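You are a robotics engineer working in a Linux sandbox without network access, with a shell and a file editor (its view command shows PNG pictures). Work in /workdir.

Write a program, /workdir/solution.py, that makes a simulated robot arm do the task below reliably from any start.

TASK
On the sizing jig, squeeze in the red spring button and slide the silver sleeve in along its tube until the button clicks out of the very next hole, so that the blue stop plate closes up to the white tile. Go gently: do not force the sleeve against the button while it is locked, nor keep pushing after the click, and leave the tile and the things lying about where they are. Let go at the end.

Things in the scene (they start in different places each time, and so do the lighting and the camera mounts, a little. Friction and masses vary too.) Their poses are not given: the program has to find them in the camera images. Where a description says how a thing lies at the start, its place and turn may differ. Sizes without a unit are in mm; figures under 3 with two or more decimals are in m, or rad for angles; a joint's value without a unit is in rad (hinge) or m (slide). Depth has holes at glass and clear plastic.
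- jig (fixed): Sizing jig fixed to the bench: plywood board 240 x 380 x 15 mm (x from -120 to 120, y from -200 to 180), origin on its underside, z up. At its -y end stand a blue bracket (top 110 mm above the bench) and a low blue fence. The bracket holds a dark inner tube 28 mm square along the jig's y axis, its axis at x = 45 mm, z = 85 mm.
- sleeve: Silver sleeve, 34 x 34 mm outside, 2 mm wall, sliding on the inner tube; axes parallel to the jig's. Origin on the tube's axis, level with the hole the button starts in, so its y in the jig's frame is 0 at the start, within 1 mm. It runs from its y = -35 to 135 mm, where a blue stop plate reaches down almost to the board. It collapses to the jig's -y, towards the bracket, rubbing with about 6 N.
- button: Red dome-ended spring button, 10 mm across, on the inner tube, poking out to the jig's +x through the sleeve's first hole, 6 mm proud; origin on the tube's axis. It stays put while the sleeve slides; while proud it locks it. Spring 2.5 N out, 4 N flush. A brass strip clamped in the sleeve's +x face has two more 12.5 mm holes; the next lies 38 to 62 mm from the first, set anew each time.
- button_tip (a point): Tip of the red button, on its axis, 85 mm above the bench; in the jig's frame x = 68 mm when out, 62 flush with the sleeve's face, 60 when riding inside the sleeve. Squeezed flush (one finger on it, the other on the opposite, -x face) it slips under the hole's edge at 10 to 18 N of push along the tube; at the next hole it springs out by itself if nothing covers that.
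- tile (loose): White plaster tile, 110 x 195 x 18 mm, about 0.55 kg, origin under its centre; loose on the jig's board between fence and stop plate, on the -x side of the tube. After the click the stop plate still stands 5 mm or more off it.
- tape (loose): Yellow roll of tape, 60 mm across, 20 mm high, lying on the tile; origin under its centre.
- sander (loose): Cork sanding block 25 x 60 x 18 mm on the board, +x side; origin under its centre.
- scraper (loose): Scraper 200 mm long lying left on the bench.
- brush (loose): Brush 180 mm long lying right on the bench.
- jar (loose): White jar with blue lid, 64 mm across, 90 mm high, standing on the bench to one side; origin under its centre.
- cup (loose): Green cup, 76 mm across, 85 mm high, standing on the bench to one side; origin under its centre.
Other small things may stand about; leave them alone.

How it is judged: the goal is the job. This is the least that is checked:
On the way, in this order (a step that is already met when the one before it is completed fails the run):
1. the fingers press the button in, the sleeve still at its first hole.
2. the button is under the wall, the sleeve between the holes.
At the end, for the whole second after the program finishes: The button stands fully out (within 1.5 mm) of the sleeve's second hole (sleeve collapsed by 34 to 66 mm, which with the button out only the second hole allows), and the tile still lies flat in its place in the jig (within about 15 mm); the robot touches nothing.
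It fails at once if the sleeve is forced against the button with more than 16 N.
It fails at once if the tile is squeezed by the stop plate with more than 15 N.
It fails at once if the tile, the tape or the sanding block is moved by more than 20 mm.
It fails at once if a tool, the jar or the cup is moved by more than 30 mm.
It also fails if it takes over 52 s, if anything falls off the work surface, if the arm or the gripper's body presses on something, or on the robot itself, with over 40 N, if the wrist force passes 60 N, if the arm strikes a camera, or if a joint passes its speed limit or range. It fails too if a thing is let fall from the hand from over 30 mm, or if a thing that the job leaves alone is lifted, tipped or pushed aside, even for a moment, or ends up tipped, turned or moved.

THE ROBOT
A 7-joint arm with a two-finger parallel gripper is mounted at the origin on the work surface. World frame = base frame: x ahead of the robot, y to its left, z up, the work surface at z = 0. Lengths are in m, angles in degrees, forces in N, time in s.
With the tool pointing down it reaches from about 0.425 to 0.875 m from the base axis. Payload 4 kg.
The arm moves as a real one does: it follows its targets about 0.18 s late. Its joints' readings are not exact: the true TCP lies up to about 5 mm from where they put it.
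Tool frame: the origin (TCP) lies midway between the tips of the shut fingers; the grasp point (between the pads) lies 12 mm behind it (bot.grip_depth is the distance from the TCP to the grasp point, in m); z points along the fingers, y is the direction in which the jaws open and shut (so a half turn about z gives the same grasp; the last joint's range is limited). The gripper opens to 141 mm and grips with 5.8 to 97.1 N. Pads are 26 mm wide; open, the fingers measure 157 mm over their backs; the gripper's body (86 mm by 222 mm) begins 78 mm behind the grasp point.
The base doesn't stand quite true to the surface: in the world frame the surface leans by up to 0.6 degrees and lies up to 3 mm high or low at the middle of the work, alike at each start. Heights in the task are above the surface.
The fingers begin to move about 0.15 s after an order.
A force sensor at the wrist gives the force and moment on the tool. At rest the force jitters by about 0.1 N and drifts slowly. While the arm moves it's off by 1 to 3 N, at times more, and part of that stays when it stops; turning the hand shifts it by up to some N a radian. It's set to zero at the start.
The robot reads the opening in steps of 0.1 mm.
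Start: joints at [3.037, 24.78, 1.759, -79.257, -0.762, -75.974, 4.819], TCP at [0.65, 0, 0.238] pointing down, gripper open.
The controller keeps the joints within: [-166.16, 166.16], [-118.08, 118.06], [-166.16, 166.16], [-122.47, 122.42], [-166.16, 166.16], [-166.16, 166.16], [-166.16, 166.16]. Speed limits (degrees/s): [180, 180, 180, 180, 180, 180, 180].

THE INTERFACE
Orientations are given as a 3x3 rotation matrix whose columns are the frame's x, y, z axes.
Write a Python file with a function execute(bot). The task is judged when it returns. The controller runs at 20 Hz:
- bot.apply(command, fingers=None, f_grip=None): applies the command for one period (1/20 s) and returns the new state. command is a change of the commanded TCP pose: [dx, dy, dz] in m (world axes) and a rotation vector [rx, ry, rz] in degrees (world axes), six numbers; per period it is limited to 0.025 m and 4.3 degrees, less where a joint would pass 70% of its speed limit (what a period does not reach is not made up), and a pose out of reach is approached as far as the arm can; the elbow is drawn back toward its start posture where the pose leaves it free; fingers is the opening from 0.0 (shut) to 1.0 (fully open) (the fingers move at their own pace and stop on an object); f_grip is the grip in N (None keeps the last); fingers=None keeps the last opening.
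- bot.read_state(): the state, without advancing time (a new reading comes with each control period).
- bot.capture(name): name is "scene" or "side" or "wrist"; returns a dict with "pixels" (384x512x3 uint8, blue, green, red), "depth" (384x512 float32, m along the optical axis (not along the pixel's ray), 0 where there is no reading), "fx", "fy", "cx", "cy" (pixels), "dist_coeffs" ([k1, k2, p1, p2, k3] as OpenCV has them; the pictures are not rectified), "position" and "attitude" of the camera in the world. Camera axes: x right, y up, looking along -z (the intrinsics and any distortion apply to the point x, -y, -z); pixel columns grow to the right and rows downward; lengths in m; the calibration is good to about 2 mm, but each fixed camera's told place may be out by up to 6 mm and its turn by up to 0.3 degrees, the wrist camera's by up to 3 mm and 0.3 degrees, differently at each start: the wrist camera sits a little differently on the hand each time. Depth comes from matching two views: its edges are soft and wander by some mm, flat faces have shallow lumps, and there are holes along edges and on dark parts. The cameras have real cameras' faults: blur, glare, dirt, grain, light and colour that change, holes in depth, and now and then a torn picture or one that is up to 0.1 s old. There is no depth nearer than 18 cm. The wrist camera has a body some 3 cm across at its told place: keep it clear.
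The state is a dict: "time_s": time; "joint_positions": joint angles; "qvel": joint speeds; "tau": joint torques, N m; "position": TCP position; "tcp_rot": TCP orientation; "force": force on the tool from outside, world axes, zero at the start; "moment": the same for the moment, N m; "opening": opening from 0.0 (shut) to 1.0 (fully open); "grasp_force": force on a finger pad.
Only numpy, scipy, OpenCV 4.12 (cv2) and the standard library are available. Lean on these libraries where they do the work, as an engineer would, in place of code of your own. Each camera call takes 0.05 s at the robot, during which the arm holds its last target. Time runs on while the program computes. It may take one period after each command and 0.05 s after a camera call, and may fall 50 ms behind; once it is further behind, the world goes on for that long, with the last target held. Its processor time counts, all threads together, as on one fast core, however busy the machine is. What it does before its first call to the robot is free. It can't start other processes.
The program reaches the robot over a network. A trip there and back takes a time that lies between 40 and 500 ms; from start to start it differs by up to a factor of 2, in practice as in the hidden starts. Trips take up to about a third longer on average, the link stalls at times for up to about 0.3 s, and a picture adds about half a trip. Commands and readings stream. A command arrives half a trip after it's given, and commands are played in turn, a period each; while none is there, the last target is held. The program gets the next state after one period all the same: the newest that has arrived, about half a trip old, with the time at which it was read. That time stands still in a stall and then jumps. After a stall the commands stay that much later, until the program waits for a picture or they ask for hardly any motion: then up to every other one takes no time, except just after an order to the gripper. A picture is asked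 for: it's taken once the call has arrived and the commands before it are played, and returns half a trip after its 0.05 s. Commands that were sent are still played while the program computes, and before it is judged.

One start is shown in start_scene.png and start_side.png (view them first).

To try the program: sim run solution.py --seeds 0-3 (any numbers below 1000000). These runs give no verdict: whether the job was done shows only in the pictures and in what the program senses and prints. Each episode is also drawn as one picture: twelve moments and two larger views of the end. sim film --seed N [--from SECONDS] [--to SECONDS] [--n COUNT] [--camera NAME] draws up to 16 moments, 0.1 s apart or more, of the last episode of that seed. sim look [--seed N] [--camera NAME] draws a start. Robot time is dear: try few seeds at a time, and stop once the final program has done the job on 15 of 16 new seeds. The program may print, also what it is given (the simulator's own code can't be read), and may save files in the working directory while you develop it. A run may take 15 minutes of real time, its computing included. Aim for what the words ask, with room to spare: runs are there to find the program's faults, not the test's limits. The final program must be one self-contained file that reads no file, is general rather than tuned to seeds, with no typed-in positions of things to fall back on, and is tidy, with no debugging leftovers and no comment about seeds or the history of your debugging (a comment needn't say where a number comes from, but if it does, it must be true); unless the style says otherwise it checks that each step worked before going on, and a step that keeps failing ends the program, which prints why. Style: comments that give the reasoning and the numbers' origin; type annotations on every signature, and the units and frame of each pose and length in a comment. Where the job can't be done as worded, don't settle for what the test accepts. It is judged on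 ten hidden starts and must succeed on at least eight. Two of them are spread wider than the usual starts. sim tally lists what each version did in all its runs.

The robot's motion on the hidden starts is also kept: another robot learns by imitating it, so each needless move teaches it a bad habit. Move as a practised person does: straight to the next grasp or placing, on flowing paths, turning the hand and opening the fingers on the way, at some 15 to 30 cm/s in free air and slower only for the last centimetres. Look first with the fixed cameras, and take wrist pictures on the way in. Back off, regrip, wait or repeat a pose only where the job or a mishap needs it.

View /workdir/start_scene.png

View /workdir/start_side.png

```bash
cd /workdir; ls -la; sim --help; sim run --help; sim look --help; sim film --help; nproc; python3 -c "import matplotlib"
```

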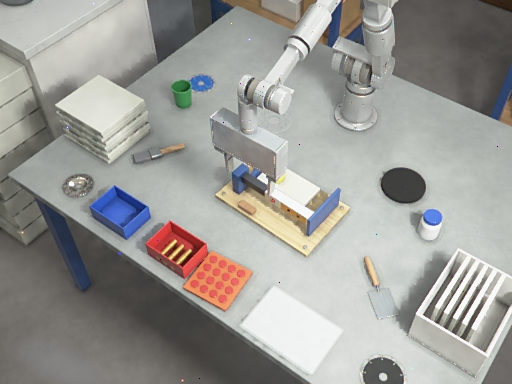

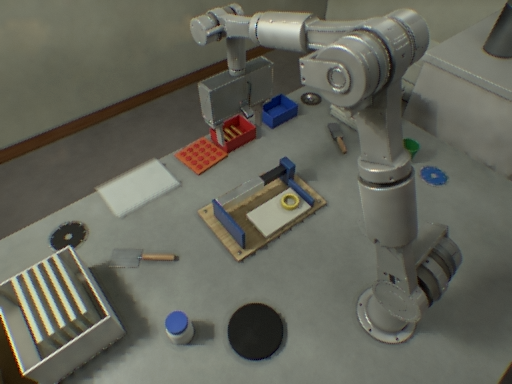

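```text
total 520
drwxr-xr-x  3 agent agent   4096 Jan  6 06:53 .
drwxr-xr-x 23 root  root    4096 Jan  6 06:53 ..
drwxr-xr-x  2 agent agent   4096 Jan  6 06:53 pics
-rw-r--r--  1 agent agent 262021 Jan  1  1970 start_scene.png
-rw-r--r--  1 agent agent 255485 Jan  1  1970 start_side.png
usage: sim [-h] {run,look,film,tally} ...

positional arguments:
  {run,look,film,tally}

options:
  -h, --help            show this help message and exit
usage: sim run [-h] [--seeds SEEDS] [--film] program

positional arguments:
  program

options:
  -h, --help     show this help message and exit
  --seeds SEEDS
  --film
usage: sim look [-h] [--seed SEED] [--camera CAMERA]

options:
  -h, --help       show this help message and exit
  --seed SEED
  --camera CAMERA
usage: sim film [-h] [--seed SEED] [--from START] [--to STOP] [--n N]
                [--camera CAMERA]

options:
  -h, --help       show this help message and exit
  --seed SEED
  --from START
  --to STOP
  --n N
  --camera CAMERA
4
Traceback (most recent call last):
  File "<string>", line 1, in <module>
    import matplotlib
ModuleNotFoundError: No module named 'matplotlib'
```

```bash
cd /workdir; mkdir -p d; cat > probe.py <<'E'
import numpy as np, pickle, time, os
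def execute(bot):
    out={}
    s=bot.read_state(); print(s, bot.grip_depth, [a for a in dir(bot) if a[0]!='_'])
    for n in ['scene','side','wrist']:
        out[n]=bot.capture(n); print(n,{k:v for k,v in out[n].items() if k not in('pixels','depth')}, bot.read_state()['time_s'])
    out['s']=s
    k=len([f for f in os.listdir('d') if f.startswith('p')])
    pickle.dump(out,open('d/p%d.pk'%k,'wb'))
E
sim run probe.py --seeds 0-3; ls d pics
```

```text
seed 0: ran (2.43 s)
  peaks (forces smoothed over 0.04 s; joint_speed as a share of its limit): {'wrist_N': 0.96, 'joint_speed': 0.0}
  printed:
    {'time_s': 0.0, 'joint_positions': array([  3.2249502 ,  25.05262261,   1.96360598, -79.5312751 ,
            -0.56658187, -75.83114988,   4.91441443]), 'qvel': array([-0.03102761, -0.40080362, -0.14794695,  0.33549896, -0.19382596,
            0.10137954, -0.08301672]), 'tau': array([ -0.41829582, -33.51083249,  -1.83814428,  14.72477467,
            -1.17074862,  -0.10785377,   0.04627923]), 'position': array([0.64869132, 0.00536994, 0.23302158]), 'tcp_rot': array([[ 0.99996434,  0.00405162, -0.00740926],
           [ 0.00408349, -0.99998245,  0.00429174],
           [-0.00739174, -0.00432184, -0.99996334]]), 'force': array([0., 0., 0.]), 'moment': array([-0.00151885, -0.00098245, -0.0022846 ]), 'grasp_force': 0.0, 'opening': 0.9997438087105038} 0.0115 ['PlanningError', 'apply', 'capture', 'grip_depth', 'read_state']
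    scene {'fx': 608.48, 'fy': 608.48, 'cx': 278.21999999999997, 'cy': 183.02, 'dist_coeffs': array([0.0874, 0.    , 0.    , 0.    , 0.    ]), 'position': array([1.54691551, 0.70766709, 1.60991214]), 'attitude': array([[-0.5627768 , -0.63471149,  0.52955038],
           [ 0.82651048, -0.44196241,  0.34863973],
           [ 0.01275572,  0.63388529,  0.77332188]])} 0.2583
    side {'fx': 345.12, 'fy': 344.74666666666667, 'cx': 263.21733333333333, 'cy': 191.98, 'dist_coeffs': array([-5.457e-02,  6.415e-02,  2.800e-04, -1.000e-05, -2.073e-02]), 'position': array([-0.03737131,  0.51165303,  0.95715089]), 'attitude': array([[-0.67438169,  0.56728512, -0.47264885],
           [-0.73827436, -0.50706193,  0.44479115],
           [ 0.01266116,  0.64890353,  0.76076534]])} 0.6417
    wrist {'fx': 336.0213333333333, 'fy': 334.9653333333333, 'cx': 255.5, 'cy': 191.5, 'dist_coeffs': array([-0.05921,  0.055  ,  0.     ,  0.     ,  0.     ]), 'position': array([0.71642738, 0.02025014, 0.42938713]), 'attitude': array([[ 0.00376925,  0.97562365,  0.21941808],
           [-0.99998702,  0.00442977, -0.0025184 ],
           [-0.00342898, -0.21940574,  0.97562768]])} 0.9917
seed 1: ran (2.35 s)
  peaks (forces smoothed over 0.04 s; joint_speed as a share of its limit): {'wrist_N': 0.96, 'joint_speed': 0.0}
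  printed:
    {'time_s': 0.0, 'joint_positions': array([  3.22587868,  25.05347351,   1.96231114, -79.5321993 ,
            -0.56631959, -75.82869401,   4.91257923]), 'qvel': array([-0.02226238, -0.37854307, -0.03358751,  0.38735363, -0.18630183,
            0.05588116, -0.06584404]), 'tau': array([ -0.41280842, -33.47000105,  -1.81851512,  14.77337994,
            -1.13437648,  -0.09217164,   0.04563992]), 'position': array([0.64869736, 0.0053694 , 0.23300573]), 'tcp_rot': array([[ 0.99996432,  0.0040783 , -0.00739731],
           [ 0.0041101 , -0.99998236,  0.00428824],
           [-0.00737969, -0.00431849, -0.99996344]]), 'force': array([0., 0., 0.]), 'moment': array([ 0.00225446, -0.00515811,  0.00152608]), 'grasp_force': 0.0, 'opening': 0.9997438087105038} 0.0115 ['PlanningError', 'apply', 'capture', 'grip_depth', 'read_state']
    scene {'fx': 608.48, 'fy': 608.48, 'cx': 278.21999999999997, 'cy': 183.02, 'dist_coeffs': array([0.0874, 0.    , 0.    , 0.    , 0.    ]), 'position': array([1.54951192, 0.68635677, 1.57146622]), 'attitude': array([[-0.54712816, -0.64252899,  0.53647672],
           [ 0.83697589, -0.42840738,  0.34049738],
           [ 0.01105115,  0.63531379,  0.77217502]])} 0.2583
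    side {'fx': 345.12, 'fy': 344.74666666666667, 'cx': 263.21733333333333, 'cy': 191.98, 'dist_coeffs': array([-5.457e-02,  6.415e-02,  2.800e-04, -1.000e-05, -2.073e-02]), 'position': array([-0.03773056,  0.52594305,  0.97160981]), 'attitude': array([[-0.69941967,  0.54132886, -0.46666389],
           [-0.71460304, -0.54102676,  0.44343268],
           [-0.01243474,  0.64362497,  0.76524001]])} 0.575
    wrist {'fx': 336.0213333333333, 'fy': 334.9653333333333, 'cx': 255.5, 'cy': 191.5, 'dist_coeffs': array([-0.05921,  0.055  ,  0.     ,  0.     ,  0.     ]), 'position': array([0.71642817, 0.02022224, 0.42942937]), 'attitude': array([[ 0.0037368 ,  0.97563774,  0.21935597],
           [-0.99998722,  0.0043929 , -0.00250334],
           [-0.00340596, -0.21934381,  0.97564168]])} 0.9083
seed 2: ran (2.46 s)
  peaks (forces smoothed over 0.04 s; joint_speed as a share of its limit): {'wrist_N': 0.96, 'joint_speed': 0.0}
  printed:
    {'time_s': 0.0, 'joint_positions': array([  3.22712841,  25.05350529,   1.9629083 , -79.53136169,
            -0.56732975, -75.82794912,   4.913198  ]), 'qvel': array([ 0.06627843, -0.35462746, -0.06238373,  0.29180031, -0.19370131,
            0.02529664, -0.08437266]), 'tau': array([-4.19032430e-01, -3.35074797e+01, -1.87954095e+00,  1.47243293e+01,
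           -1.15956241e+00, -1.05082602e-01,  2.11356396e-03]), 'position': array([0.64871023, 0.00538455, 0.23301199]), 'tcp_rot': array([[ 0.99996443,  0.00410304, -0.0073692 ],
           [ 0.00413464, -0.9999823 ,  0.0042778 ],
           [-0.00735152, -0.00430812, -0.9999637 ]]), 'force': array([0., 0., 0.]), 'moment': array([ 0.00056778,  0.00296214, -0.00161329]), 'grasp_force': 0.0, 'opening': 0.9997438087105038} 0.0115 ['PlanningError', 'apply', 'capture', 'grip_depth', 'read_state']
    scene {'fx': 608.48, 'fy': 608.48, 'cx': 278.21999999999997, 'cy': 183.02, 'dist_coeffs': array([0.0874, 0.    , 0.    , 0.    , 0.    ]), 'position': array([1.56615063, 0.71386245, 1.59559918]), 'attitude': array([[-0.55158154, -0.64555142,  0.52822454],
           [ 0.83406652, -0.41962135,  0.35812144],
           [-0.00953151,  0.63810758,  0.76988821]])} 0.2667
    side {'fx': 345.12, 'fy': 344.74666666666667, 'cx': 263.21733333333333, 'cy': 191.98, 'dist_coeffs': array([-5.457e-02,  6.415e-02,  2.800e-04, -1.000e-05, -2.073e-02]), 'position': array([-0.04134544,  0.52981567,  0.99339579]), 'attitude': array([[-0.68466356,  0.55544268, -0.47193139],
           [-0.72885346, -0.51917638,  0.44635023],
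           [ 0.00290634,  0.64956856,  0.76029747]])} 0.675
    wrist {'fx': 336.0213333333333, 'fy': 334.9653333333333, 'cx': 255.5, 'cy': 191.5, 'dist_coeffs': array([-0.05921,  0.055  ,  0.     ,  0.     ,  0.     ]), 'position': array([0.71642549, 0.02024319, 0.42941671]), 'attitude': array([[ 0.00376359,  0.97563253,  0.21937869],
           [-0.99998706,  0.00442261, -0.002513  ],
           [-0.00342199, -0.21936639,  0.97563655]])} 1.0417
seed 3: ran (2.63 s)
  peaks (forces smoothed over 0.04 s; joint_speed as a share of its limit): {'wrist_N': 0.96, 'joint_speed': 0.0}
  printed:
    {'time_s': 0.0, 'joint_positions': array([  3.2262279 ,  25.05333823,   1.96198094, -79.5314672 ,
            -0.56506996, -75.82918323,   4.91349078]), 'qvel': array([ 0.03499021, -0.34279745, -0.11013401,  0.30575639, -0.2227414 ,
           -0.02608839, -0.09218938]), 'tau': array([ -0.37757787, -33.49004324,  -1.8582233 ,  14.68703986,
            -1.16062395,  -0.081383  ,   0.05416162]), 'position': array([0.64869897, 0.0053777 , 0.23301191]), 'tcp_rot': array([[ 0.99996444,  0.00405766, -0.00739249],
           [ 0.00408957, -0.99998236,  0.00430734],
           [-0.00737488, -0.00433742, -0.9999634 ]]), 'force': array([0., 0., 0.]), 'moment': array([-0.00150044, -0.00208589, -0.00318968]), 'grasp_force': 0.0, 'opening': 0.9997438087105038} 0.0115 ['PlanningError', 'apply', 'capture', 'grip_depth', 'read_state']
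    scene {'fx': 608.48, 'fy': 608.48, 'cx': 278.21999999999997, 'cy': 183.02, 'dist_coeffs': array([0.0874, 0.    , 0.    , 0.    , 0.    ]), 'position': array([1.56538091, 0.69841833, 1.59683645]), 'attitude': array([[-0.55613096, -0.6413822 ,  0.52853309],
           [ 0.8310942 , -0.42850534,  0.35449344],
           [-0.00088653,  0.63640556,  0.77135412]])} 0.3167
    side {'fx': 345.12, 'fy': 344.74666666666667, 'cx': 263.21733333333333, 'cy': 191.98, 'dist_coeffs': array([-5.457e-02,  6.415e-02,  2.800e-04, -1.000e-05, -2.073e-02]), 'position': array([-0.05782087,  0.53550528,  0.95801558]), 'attitude': array([[-0.69168097,  0.5414093 , -0.477968  ],
           [-0.72211643, -0.50820776,  0.46933222],
           [ 0.01119377,  0.66977671,  0.74247819]])} 0.75
    wrist {'fx': 336.0213333333333, 'fy': 334.9653333333333, 'cx': 255.5, 'cy': 191.5, 'dist_coeffs': array([-0.05921,  0.055  ,  0.     ,  0.     ,  0.     ]), 'position': array([0.71642724, 0.02023793, 0.42941716]), 'attitude': array([[ 0.00375601,  0.97563393,  0.21937259],
           [-0.99998711,  0.00441428, -0.00251058],
           [-0.00341778, -0.21936033,  0.97563793]])} 1.15
4 run
d:
p0.pk
p1.pk
p2.pk
p3.pk

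pics:
```

```bash
cd /workdir; cat > v.py <<'E'
import pickle,cv2,numpy as np
rows=[]
for k in range(4):
    o=pickle.load(open(f'd/p{k}.pk','rb'))
    w=o['wrist']; d=w['depth']
    dv=cv2.applyColorMap(np.clip((d-0.25)/0.25*255,0,255).astype(np.uint8),cv2.COLORMAP_TURBO); dv[d==0]=0
    rows.append(np.hstack([w['pixels'],dv,o['scene']['pixels'],o['side']['pixels']]))
    if k==0: cv2.imwrite('b.png',cv2.resize(np.hstack([w['pixels'],dv]),None,fx=2,fy=2,interpolation=cv2.INTER_CUBIC))
cv2.imwrite('a.png',np.vstack(rows))
E
python3 v.py
```

View /workdir/a.png

View /workdir/b.png

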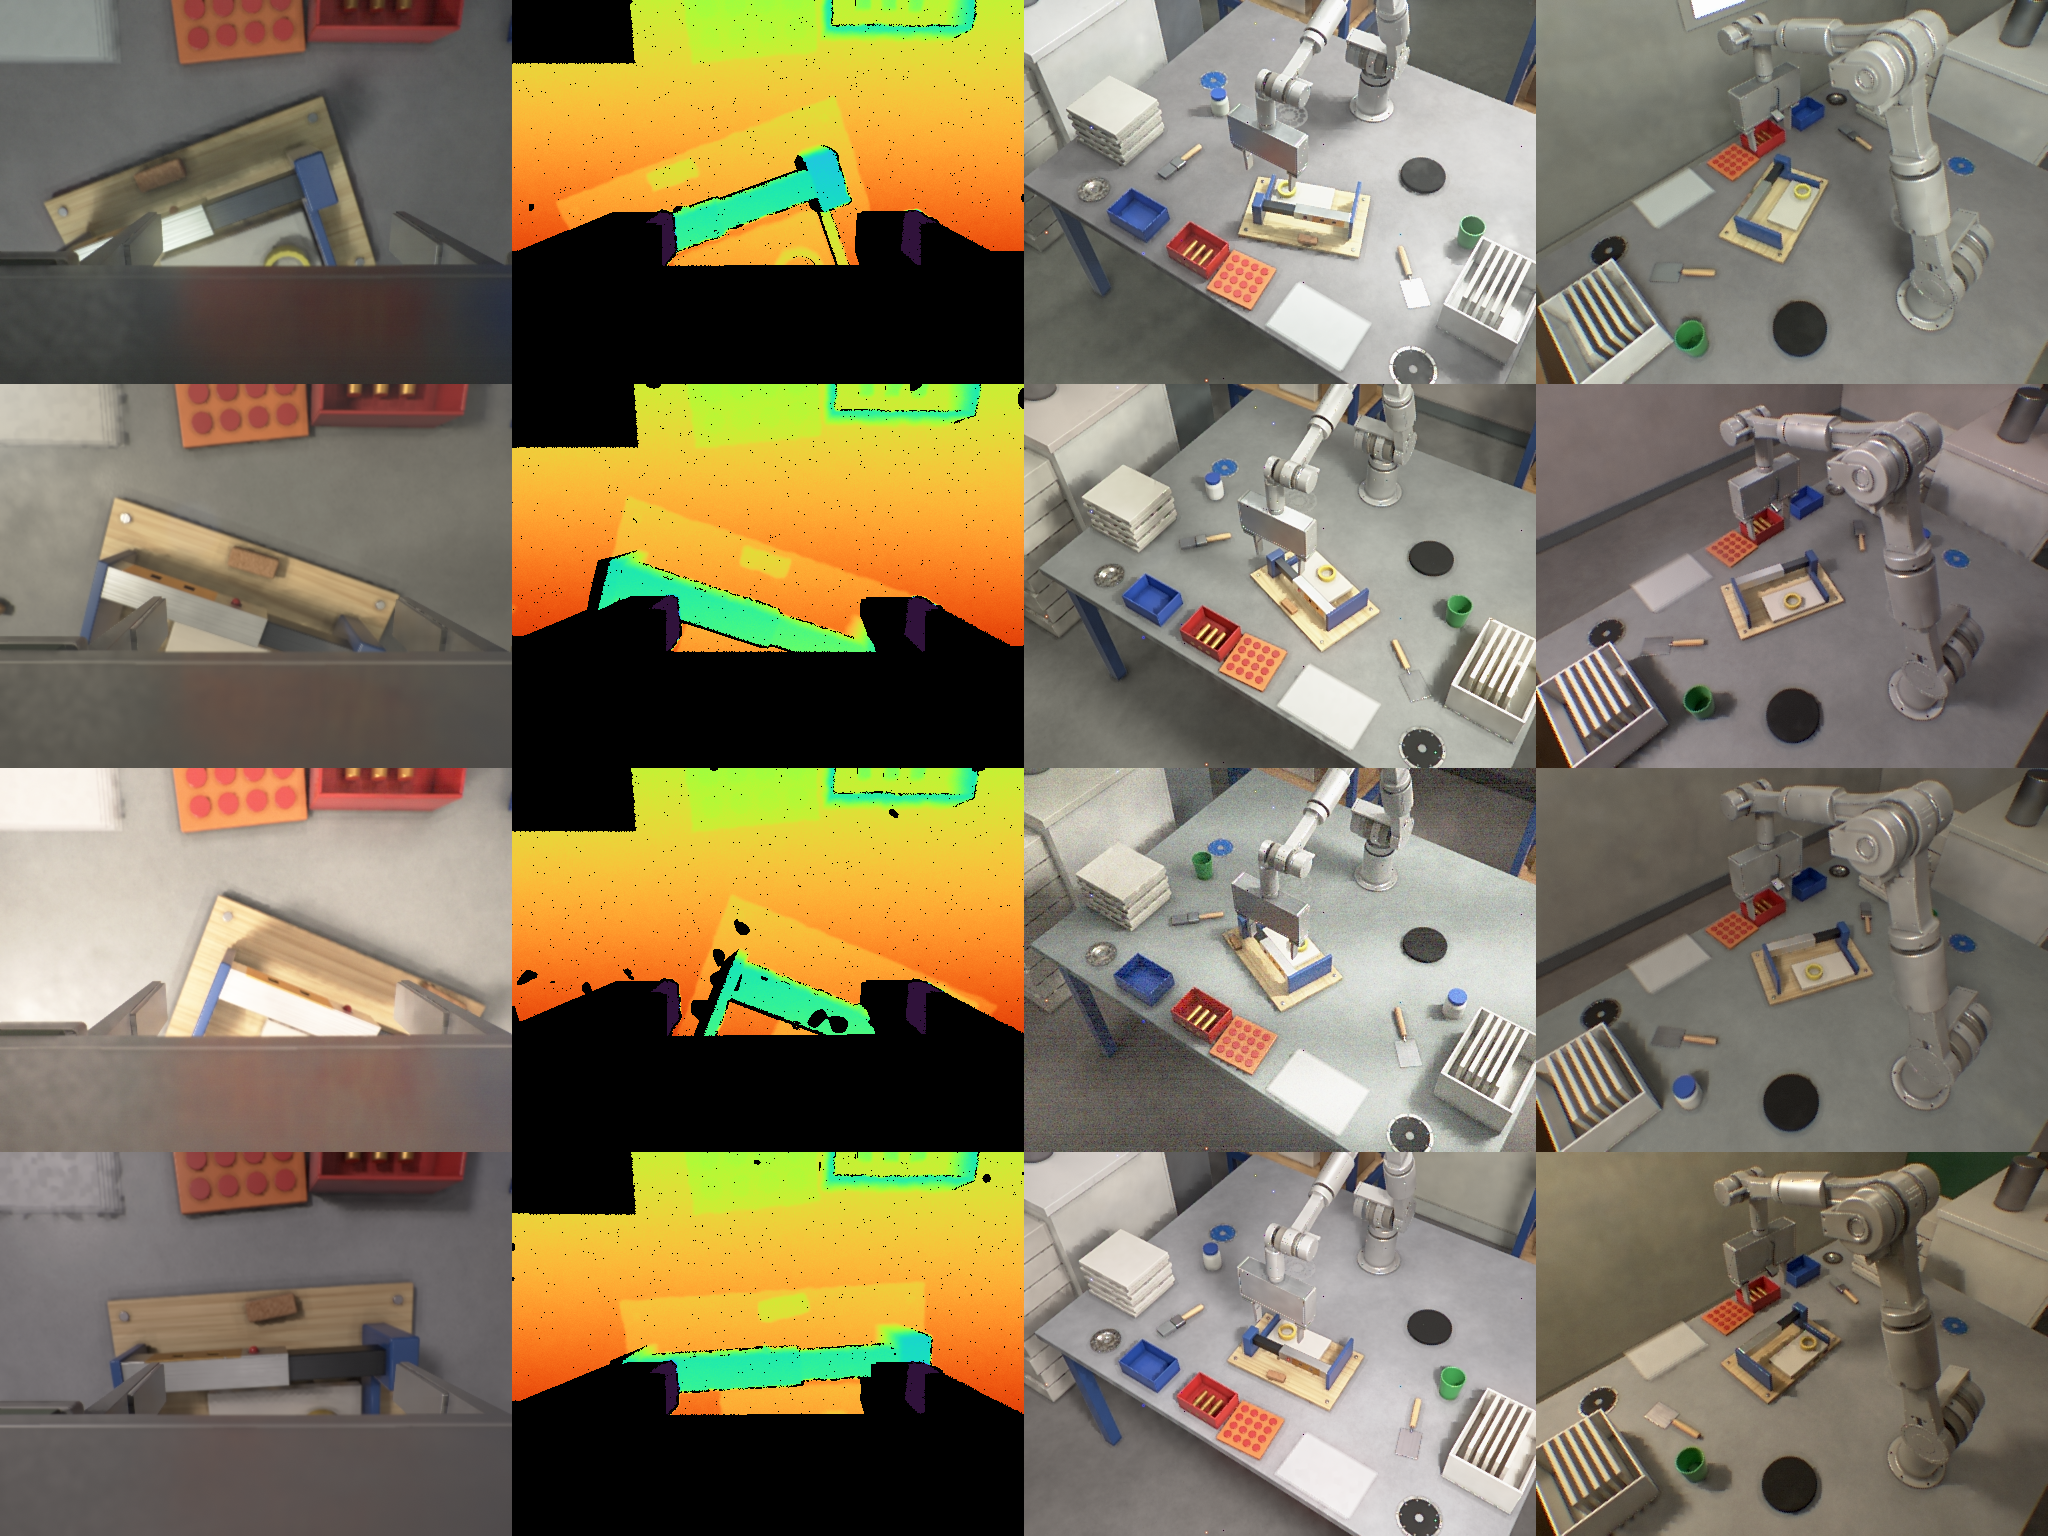

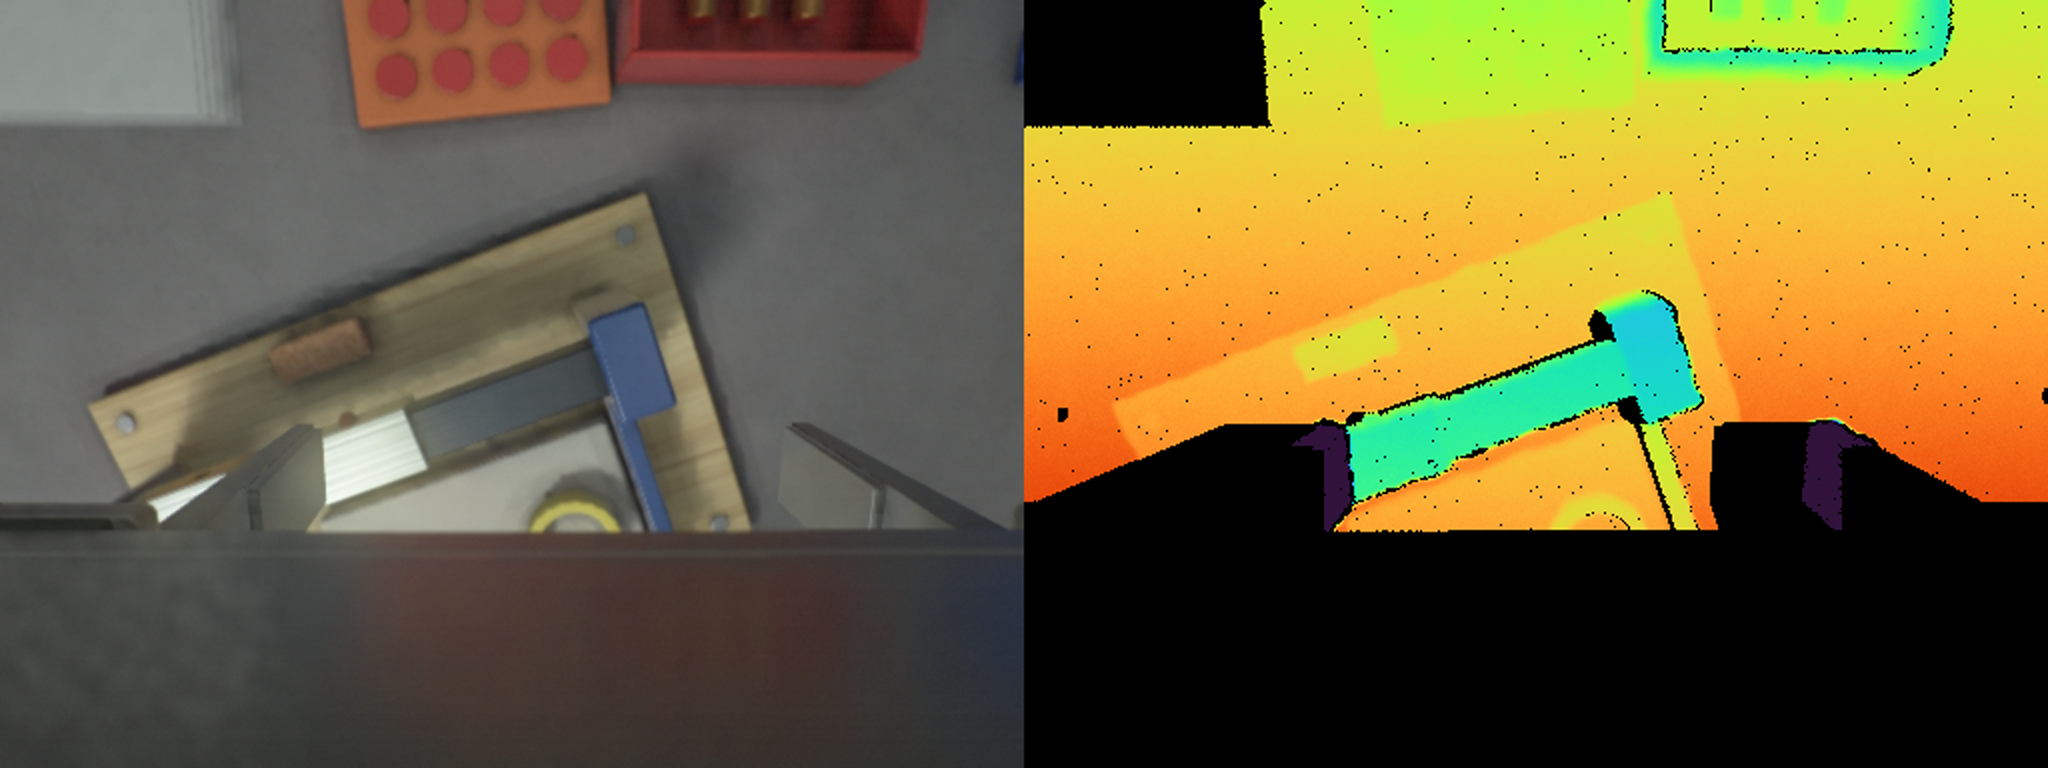

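```bash
cd /workdir; cat > lib.py <<'E'
import pickle,cv2,numpy as np
def cloud(c):
    h,w=c['depth'].shape
    K=np.array([[c['fx'],0,c['cx']],[0,c['fy'],c['cy']],[0,0,1]])
    uv=np.stack(np.meshgrid(np.arange(w),np.arange(h)),-1).reshape(-1,1,2).astype(np.float32)
    n=cv2.undistortPoints(uv,K,c['dist_coeffs']).reshape(-1,2)
    d=c['depth'].ravel()
    P=np.c_[n[:,0]*d,-n[:,1]*d,-d]@c['attitude'].T+c['position']
    return P[d>0],c['pixels'].reshape(-1,3)[d>0]
E
cat > v.py <<'E'
from lib import *
rows=[];z=[]
for k in range(4):
    o=pickle.load(open(f'd/p{k}.pk','rb')); r=[]
    for n in ['scene','side']:
        P,C=cloud(o[n]); m=(P[:,2]<.15); P,C=P[m],C[m]; i=np.argsort(P[:,2]);P,C=P[i],C[i]
        u=((.35-P[:,1])/.004).astype(int); v=((.95-P[:,0])/.004).astype(int); m=(u>=0)&(u<170)&(v>=0)&(v<170)
        H=np.zeros((170,170,3),np.uint8);I=H.copy()
        H[v[m],u[m]]=cv2.applyColorMap(np.clip((P[m,2]+.02)/.14*255,0,255).astype(np.uint8),cv2.COLORMAP_TURBO)[:,0]; I[v[m],u[m]]=C[m]
        r+=[H,I]
    rows.append(cv2.resize(np.hstack(r),None,fx=2.5,fy=2.5,interpolation=0))
    z.append(cv2.resize(o['wrist']['pixels'][150:280,70:400],None,fx=4,fy=4,interpolation=cv2.INTER_CUBIC))
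cv2.imwrite('a.png',np.vstack(rows));cv2.imwrite('b.png',np.vstack(z[1:]))
E
python3 v.py
```

View /workdir/a.png

View /workdir/b.png

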